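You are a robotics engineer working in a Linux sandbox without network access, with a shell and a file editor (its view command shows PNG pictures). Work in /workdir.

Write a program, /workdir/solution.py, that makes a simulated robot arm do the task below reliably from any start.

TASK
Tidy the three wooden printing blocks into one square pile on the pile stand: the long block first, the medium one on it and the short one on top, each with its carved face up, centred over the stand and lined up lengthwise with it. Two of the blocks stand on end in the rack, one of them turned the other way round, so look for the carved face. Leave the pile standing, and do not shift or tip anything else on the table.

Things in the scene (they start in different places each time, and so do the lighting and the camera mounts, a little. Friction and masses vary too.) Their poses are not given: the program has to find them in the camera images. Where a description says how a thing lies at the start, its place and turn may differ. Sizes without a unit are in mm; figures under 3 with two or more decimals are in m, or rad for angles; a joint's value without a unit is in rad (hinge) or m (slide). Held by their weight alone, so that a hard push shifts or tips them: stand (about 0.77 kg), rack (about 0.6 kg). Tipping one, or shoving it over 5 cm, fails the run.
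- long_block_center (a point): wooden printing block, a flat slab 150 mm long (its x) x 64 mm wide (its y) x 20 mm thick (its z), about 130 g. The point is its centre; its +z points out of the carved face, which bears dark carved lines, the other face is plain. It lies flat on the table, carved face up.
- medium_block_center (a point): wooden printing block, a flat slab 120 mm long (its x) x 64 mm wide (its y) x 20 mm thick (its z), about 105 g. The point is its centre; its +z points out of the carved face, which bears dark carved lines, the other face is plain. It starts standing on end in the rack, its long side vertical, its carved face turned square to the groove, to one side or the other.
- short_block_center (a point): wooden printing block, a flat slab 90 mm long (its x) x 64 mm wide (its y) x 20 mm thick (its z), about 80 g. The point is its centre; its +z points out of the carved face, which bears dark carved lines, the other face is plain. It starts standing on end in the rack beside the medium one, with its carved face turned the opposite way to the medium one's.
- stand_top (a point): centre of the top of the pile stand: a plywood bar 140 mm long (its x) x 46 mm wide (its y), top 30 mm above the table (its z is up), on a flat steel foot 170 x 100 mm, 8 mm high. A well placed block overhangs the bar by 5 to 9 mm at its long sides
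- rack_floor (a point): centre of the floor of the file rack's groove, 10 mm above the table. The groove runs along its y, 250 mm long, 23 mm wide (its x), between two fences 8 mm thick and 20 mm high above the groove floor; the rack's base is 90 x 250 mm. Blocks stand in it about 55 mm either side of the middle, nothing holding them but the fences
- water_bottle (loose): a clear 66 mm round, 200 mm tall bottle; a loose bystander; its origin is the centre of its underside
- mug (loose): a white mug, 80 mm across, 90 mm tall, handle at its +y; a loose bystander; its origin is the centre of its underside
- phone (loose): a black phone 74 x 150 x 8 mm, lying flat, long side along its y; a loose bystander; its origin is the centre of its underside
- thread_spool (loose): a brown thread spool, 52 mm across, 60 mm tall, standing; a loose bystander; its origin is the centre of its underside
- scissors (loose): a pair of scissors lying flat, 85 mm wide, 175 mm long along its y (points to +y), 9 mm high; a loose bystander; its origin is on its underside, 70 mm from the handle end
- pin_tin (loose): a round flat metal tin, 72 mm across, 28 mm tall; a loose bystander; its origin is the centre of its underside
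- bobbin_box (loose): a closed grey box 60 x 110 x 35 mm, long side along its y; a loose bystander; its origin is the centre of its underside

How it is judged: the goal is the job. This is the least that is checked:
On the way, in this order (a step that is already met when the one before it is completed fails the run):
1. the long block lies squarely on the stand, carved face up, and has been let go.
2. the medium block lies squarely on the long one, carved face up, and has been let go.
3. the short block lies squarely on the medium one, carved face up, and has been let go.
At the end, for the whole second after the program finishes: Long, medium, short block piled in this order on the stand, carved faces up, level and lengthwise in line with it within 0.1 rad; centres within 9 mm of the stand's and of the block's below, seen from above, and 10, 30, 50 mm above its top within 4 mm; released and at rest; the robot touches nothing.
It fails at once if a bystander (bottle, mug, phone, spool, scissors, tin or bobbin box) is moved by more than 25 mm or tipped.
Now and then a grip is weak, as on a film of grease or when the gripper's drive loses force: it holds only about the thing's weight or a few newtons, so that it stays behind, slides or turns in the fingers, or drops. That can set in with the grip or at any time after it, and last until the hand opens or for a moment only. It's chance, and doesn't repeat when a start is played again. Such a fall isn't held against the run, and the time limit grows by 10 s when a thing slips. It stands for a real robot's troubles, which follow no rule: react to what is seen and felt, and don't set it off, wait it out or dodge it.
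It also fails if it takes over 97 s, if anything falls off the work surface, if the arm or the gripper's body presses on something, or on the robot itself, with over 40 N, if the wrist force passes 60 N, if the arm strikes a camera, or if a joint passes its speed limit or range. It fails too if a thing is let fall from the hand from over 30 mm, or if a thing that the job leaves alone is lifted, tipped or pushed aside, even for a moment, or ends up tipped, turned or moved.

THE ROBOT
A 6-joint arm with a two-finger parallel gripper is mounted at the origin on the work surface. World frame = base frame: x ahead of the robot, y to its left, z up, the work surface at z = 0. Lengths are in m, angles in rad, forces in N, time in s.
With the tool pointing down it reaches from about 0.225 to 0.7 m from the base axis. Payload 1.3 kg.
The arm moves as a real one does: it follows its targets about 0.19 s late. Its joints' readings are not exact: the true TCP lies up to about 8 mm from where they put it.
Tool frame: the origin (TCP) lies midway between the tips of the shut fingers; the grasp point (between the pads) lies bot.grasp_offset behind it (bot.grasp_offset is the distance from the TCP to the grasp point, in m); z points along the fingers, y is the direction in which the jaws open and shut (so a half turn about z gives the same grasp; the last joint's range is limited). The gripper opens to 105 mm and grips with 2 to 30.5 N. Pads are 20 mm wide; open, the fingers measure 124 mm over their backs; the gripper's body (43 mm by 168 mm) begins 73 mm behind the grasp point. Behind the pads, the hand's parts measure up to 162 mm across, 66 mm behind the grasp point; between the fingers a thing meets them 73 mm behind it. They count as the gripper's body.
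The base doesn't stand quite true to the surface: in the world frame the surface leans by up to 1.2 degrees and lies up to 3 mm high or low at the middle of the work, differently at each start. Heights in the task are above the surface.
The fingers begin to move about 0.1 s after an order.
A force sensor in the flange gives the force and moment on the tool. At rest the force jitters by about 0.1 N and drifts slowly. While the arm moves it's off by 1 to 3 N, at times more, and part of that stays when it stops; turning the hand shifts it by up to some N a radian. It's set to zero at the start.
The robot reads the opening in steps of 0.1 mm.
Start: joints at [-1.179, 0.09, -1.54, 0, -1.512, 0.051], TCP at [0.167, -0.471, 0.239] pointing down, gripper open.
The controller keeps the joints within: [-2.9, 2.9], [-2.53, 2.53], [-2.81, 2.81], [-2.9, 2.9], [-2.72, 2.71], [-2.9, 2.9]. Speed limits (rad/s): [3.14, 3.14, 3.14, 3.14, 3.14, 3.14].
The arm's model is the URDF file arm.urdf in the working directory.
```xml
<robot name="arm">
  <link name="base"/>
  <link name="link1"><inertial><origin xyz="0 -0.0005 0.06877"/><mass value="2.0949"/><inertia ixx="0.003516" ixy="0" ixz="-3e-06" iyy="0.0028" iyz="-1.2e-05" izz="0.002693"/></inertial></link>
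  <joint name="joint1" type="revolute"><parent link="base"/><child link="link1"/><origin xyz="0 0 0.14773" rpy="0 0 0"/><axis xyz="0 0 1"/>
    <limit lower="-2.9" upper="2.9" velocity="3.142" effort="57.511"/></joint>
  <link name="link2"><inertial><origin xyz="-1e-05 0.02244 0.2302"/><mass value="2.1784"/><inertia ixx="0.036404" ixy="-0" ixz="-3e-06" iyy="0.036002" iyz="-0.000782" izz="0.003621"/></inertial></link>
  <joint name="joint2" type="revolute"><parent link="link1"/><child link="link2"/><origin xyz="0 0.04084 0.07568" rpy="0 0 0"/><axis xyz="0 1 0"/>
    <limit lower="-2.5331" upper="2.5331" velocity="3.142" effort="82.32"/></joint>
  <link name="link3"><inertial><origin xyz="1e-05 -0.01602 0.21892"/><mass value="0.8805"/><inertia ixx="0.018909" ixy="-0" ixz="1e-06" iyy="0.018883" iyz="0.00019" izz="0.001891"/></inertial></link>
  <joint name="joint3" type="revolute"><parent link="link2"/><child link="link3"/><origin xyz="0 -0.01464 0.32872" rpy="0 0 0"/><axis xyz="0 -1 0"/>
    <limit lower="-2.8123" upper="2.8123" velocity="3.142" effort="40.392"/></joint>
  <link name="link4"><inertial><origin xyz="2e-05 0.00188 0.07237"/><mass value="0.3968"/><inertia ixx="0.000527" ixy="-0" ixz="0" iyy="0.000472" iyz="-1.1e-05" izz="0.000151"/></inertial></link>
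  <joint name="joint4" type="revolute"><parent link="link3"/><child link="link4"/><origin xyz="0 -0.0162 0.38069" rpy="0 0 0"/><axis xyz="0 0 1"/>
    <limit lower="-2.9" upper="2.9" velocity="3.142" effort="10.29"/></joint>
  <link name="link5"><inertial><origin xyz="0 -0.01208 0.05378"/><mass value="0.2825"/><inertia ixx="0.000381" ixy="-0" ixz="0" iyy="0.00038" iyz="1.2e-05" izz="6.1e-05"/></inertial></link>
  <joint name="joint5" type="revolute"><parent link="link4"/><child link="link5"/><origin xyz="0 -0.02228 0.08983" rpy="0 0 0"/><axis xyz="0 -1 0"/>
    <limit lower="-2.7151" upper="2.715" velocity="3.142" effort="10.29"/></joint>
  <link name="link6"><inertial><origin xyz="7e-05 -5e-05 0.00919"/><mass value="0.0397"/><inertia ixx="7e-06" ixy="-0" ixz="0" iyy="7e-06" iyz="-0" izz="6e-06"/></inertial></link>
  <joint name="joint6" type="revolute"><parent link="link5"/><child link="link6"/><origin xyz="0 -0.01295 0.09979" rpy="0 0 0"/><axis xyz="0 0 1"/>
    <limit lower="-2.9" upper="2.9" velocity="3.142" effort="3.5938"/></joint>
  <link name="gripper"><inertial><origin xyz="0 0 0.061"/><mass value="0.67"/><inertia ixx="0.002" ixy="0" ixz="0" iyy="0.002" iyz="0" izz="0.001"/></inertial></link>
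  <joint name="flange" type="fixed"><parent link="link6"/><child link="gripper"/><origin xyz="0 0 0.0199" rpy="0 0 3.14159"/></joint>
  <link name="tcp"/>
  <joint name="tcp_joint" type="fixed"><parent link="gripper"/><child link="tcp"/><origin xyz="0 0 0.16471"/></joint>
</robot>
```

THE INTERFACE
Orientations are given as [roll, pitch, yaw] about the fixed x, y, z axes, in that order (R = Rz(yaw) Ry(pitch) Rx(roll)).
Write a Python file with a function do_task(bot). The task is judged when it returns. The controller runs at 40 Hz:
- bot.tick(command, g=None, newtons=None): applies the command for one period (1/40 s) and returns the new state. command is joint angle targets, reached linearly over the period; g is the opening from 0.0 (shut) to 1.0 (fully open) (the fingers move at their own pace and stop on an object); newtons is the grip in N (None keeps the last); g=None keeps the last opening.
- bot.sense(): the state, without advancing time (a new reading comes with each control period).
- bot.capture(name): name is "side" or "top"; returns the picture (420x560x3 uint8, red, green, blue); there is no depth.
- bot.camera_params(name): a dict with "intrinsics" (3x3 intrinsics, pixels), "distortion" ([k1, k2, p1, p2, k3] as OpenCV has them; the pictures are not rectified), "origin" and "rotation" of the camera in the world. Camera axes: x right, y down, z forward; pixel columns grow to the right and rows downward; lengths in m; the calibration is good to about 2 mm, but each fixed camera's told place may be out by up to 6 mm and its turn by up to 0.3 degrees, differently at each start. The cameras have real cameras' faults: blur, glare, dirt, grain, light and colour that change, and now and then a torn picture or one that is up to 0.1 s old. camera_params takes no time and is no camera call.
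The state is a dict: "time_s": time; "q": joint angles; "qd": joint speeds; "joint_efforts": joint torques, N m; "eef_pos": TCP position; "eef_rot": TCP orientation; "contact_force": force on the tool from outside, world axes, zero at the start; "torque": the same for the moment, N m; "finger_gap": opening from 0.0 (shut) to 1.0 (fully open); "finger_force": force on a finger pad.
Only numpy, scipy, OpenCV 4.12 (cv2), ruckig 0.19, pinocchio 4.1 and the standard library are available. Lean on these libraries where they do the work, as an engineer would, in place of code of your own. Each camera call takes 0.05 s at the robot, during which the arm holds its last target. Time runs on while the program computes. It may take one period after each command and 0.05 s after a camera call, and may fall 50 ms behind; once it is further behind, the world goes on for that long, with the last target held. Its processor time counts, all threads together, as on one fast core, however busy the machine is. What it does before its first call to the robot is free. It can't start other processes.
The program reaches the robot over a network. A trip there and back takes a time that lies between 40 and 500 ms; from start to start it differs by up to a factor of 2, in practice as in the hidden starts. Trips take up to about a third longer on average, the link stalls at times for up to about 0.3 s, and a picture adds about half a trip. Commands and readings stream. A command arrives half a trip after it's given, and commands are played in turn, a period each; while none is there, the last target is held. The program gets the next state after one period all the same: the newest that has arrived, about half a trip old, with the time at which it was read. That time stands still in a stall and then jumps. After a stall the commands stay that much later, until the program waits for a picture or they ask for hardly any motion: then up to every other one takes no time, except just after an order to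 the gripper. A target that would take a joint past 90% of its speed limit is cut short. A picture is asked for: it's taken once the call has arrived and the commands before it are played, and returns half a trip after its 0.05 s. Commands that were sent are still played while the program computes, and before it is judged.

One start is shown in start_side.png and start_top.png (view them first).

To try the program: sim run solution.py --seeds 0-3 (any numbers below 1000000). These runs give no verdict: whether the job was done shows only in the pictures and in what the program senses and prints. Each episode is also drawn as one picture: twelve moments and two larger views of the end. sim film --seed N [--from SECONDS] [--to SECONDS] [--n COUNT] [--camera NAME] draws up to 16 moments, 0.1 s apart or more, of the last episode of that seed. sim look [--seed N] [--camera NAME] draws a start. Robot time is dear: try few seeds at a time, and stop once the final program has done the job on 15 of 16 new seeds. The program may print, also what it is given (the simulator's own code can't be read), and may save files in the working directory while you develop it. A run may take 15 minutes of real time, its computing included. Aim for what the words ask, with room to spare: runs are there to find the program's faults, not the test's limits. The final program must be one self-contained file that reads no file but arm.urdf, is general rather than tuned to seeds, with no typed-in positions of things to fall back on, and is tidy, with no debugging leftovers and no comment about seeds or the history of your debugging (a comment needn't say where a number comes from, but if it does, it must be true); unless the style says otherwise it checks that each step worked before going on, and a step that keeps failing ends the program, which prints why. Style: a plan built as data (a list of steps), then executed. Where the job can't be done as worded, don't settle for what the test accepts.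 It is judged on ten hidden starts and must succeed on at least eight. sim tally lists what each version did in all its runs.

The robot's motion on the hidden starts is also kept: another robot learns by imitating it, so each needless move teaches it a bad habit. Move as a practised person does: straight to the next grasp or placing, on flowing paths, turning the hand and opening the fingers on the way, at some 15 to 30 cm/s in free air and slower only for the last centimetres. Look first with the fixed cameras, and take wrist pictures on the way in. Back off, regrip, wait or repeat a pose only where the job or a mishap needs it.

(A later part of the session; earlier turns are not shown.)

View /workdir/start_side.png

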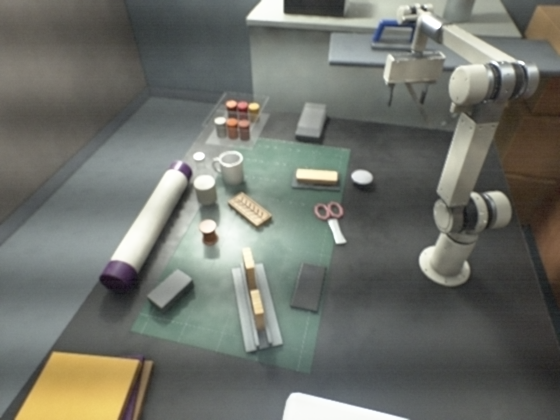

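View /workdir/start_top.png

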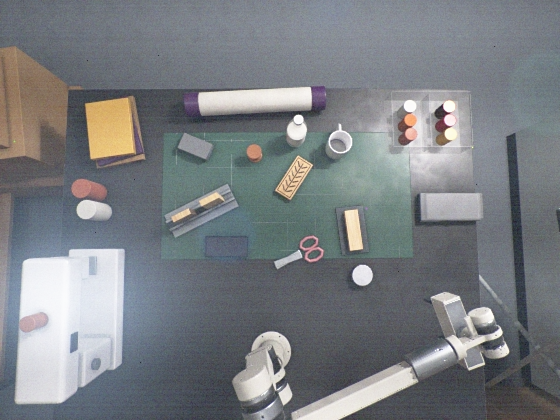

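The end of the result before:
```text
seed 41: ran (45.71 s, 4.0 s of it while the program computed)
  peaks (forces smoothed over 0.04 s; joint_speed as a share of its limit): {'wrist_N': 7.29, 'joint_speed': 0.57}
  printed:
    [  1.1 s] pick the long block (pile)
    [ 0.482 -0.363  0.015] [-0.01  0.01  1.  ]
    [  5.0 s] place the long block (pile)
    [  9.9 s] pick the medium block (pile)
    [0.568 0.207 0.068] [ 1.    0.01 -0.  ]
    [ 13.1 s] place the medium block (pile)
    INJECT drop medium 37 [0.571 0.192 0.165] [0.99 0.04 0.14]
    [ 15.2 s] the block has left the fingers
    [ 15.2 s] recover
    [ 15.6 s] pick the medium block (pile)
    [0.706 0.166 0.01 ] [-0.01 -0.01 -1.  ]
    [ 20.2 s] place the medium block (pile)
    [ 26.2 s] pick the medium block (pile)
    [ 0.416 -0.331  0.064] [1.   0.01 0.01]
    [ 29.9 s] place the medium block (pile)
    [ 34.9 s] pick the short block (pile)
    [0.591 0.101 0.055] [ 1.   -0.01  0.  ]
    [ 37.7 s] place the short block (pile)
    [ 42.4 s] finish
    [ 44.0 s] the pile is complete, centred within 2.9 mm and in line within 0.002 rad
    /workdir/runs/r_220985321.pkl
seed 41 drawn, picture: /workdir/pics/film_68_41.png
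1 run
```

```bash
cd /workdir; awk 'length>120' solution.py; md5sum solution.py; sim run solution.py --seeds 100-103 2>&1 | tee final.log | grep -vE "(pick|place) the .*\(pile|printed"
```

```text
dceee3babf7da027771954127af624ec  solution.py
seed 100: ran (35.24 s, 2.5 s of it while the program computed)
  peaks (forces smoothed over 0.04 s; joint_speed as a share of its limit): {'wrist_N': 5.84, 'joint_speed': 0.47}
    [  6.0 s] the block has left the fingers
    [  6.0 s] recover
    [ 32.2 s] finish
    [ 33.7 s] the pile is complete, centred within 2.2 mm and in line within 0.003 rad
seed 101: ran (30.92 s, 1.76 s of it while the program computed)
  peaks (forces smoothed over 0.04 s; joint_speed as a share of its limit): {'wrist_N': 6.82, 'joint_speed': 0.38}
    [ 27.7 s] finish
    [ 29.4 s] the pile is complete, centred within 2.8 mm and in line within 0.012 rad
seed 102: ran (27.46 s, 1.97 s of it while the program computed)
  peaks (forces smoothed over 0.04 s; joint_speed as a share of its limit): {'wrist_N': 5.2, 'joint_speed': 0.57}
    [ 24.2 s] finish
    [ 25.9 s] the pile is complete, centred within 2.7 mm and in line within 0.005 rad
seed 103: ran (32.23 s, 1.91 s of it while the program computed)
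  peaks (forces smoothed over 0.04 s; joint_speed as a share of its limit): {'wrist_N': 6.19, 'joint_speed': 0.42}
    [ 29.2 s] finish
    [ 30.7 s] the pile is complete, centred within 2.7 mm and in line within 0.010 rad
seed 100 drawn, picture: /workdir/pics/film_72_100.png
seed 101 drawn, picture: /workdir/pics/film_72_101.png
seed 102 drawn, picture: /workdir/pics/film_72_102.png
seed 103 drawn, picture: /workdir/pics/film_72_103.png
4 run
```

```bash
cd /workdir; cat > ends.py <<'E'
import cv2,numpy as np,sys,glob,os
rows=[]
for s in sys.argv[1:]:
    im=cv2.imread(max(glob.glob(f'pics/film_*_{s}.png'),key=os.path.getmtime))
    first=cv2.resize(im[:225,:300],(600,450),interpolation=cv2.INTER_CUBIC);top=im[675:,:600];side=im[675:,600:]
    r=np.hstack([cv2.resize(x,None,fx=2,fy=2,interpolation=cv2.INTER_CUBIC) for x in (first[130:360,130:430],side[130:360,130:430],top[90:320,150:450])])
    cv2.putText(r,s,(5,25),0,.9,(0,255,255),2);rows.append(r)
cv2.imwrite('pics/ends.png',np.vstack(rows))
E
python ends.py 100 101 102 103
```

View /workdir/pics/ends.png

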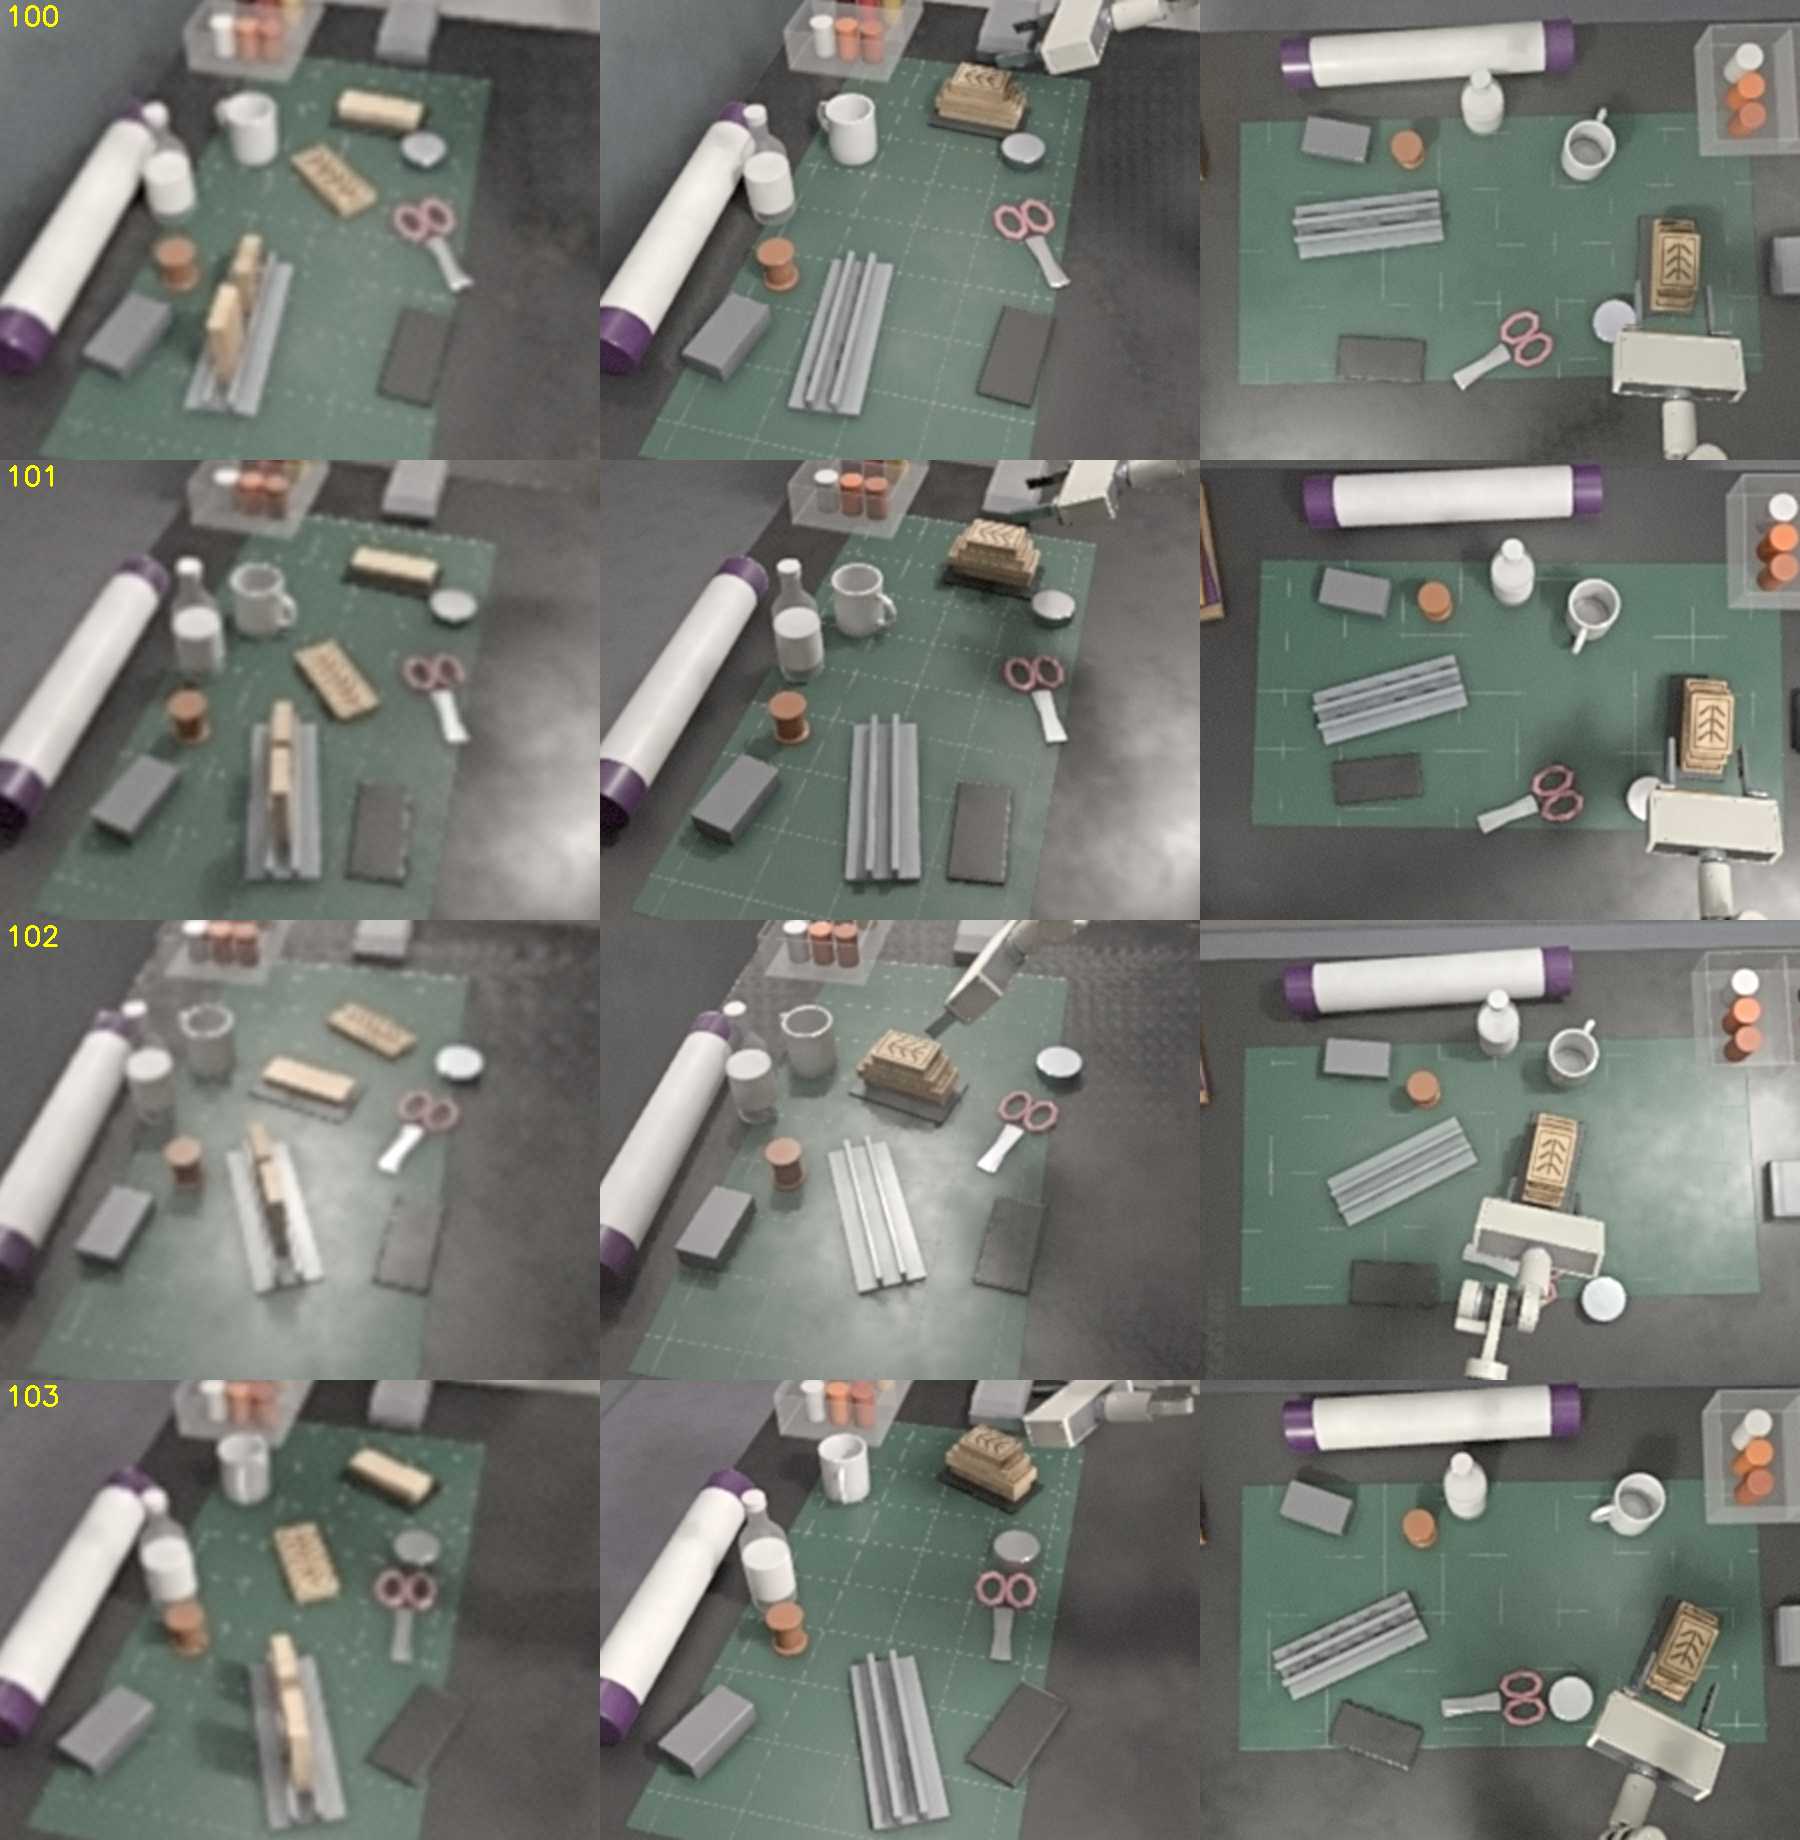

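```bash
cd /workdir; sim run solution.py --seeds 104-109 2>&1 | tee -a final.log | grep -vE "(pick|place) the .*\(pile|printed|drawn|finish"; python ends.py 104 105 106; cp pics/ends.png pics/endsA.png; python ends.py 107 108 109
```

View /workdir/pics/endsA.png

View /workdir/pics/ends.png

```text
seed 104: ran (26.99 s, 2.1 s of it while the program computed)
  peaks (forces smoothed over 0.04 s; joint_speed as a share of its limit): {'wrist_N': 5.67, 'joint_speed': 0.64}
    [ 25.5 s] the pile is complete, centred within 1.8 mm and in line within 0.003 rad
seed 105: ran (29.2 s, 1.91 s of it while the program computed)
  peaks (forces smoothed over 0.04 s; joint_speed as a share of its limit): {'wrist_N': 3.85, 'joint_speed': 0.64}
    [ 27.7 s] the pile is complete, centred within 2.1 mm and in line within 0.004 rad
seed 106: ran (32.27 s, 1.9 s of it while the program computed)
  peaks (forces smoothed over 0.04 s; joint_speed as a share of its limit): {'wrist_N': 3.62, 'joint_speed': 0.42}
    [ 30.8 s] the pile is complete, centred within 3.7 mm and in line within 0.006 rad
seed 107: ran (30.55 s, 1.93 s of it while the program computed)
  peaks (forces smoothed over 0.04 s; joint_speed as a share of its limit): {'wrist_N': 5.58, 'joint_speed': 0.52}
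    [ 29.0 s] the pile is complete, centred within 4.7 mm and in line within 0.013 rad
seed 108: ran (30.97 s, 2.33 s of it while the program computed)
  peaks (forces smoothed over 0.04 s; joint_speed as a share of its limit): {'wrist_N': 6.96, 'joint_speed': 0.63}
    [  5.0 s] the block has left the fingers
    [  5.0 s] recover
    [ 29.4 s] the pile is complete, centred within 3.1 mm and in line within 0.029 rad
seed 109: ran (31.58 s, 2.25 s of it while the program computed)
  peaks (forces smoothed over 0.04 s; joint_speed as a share of its limit): {'wrist_N': 6.0, 'joint_speed': 0.53}
    [ 30.0 s] the pile is complete, centred within 5.3 mm and in line within 0.009 rad
6 run
```

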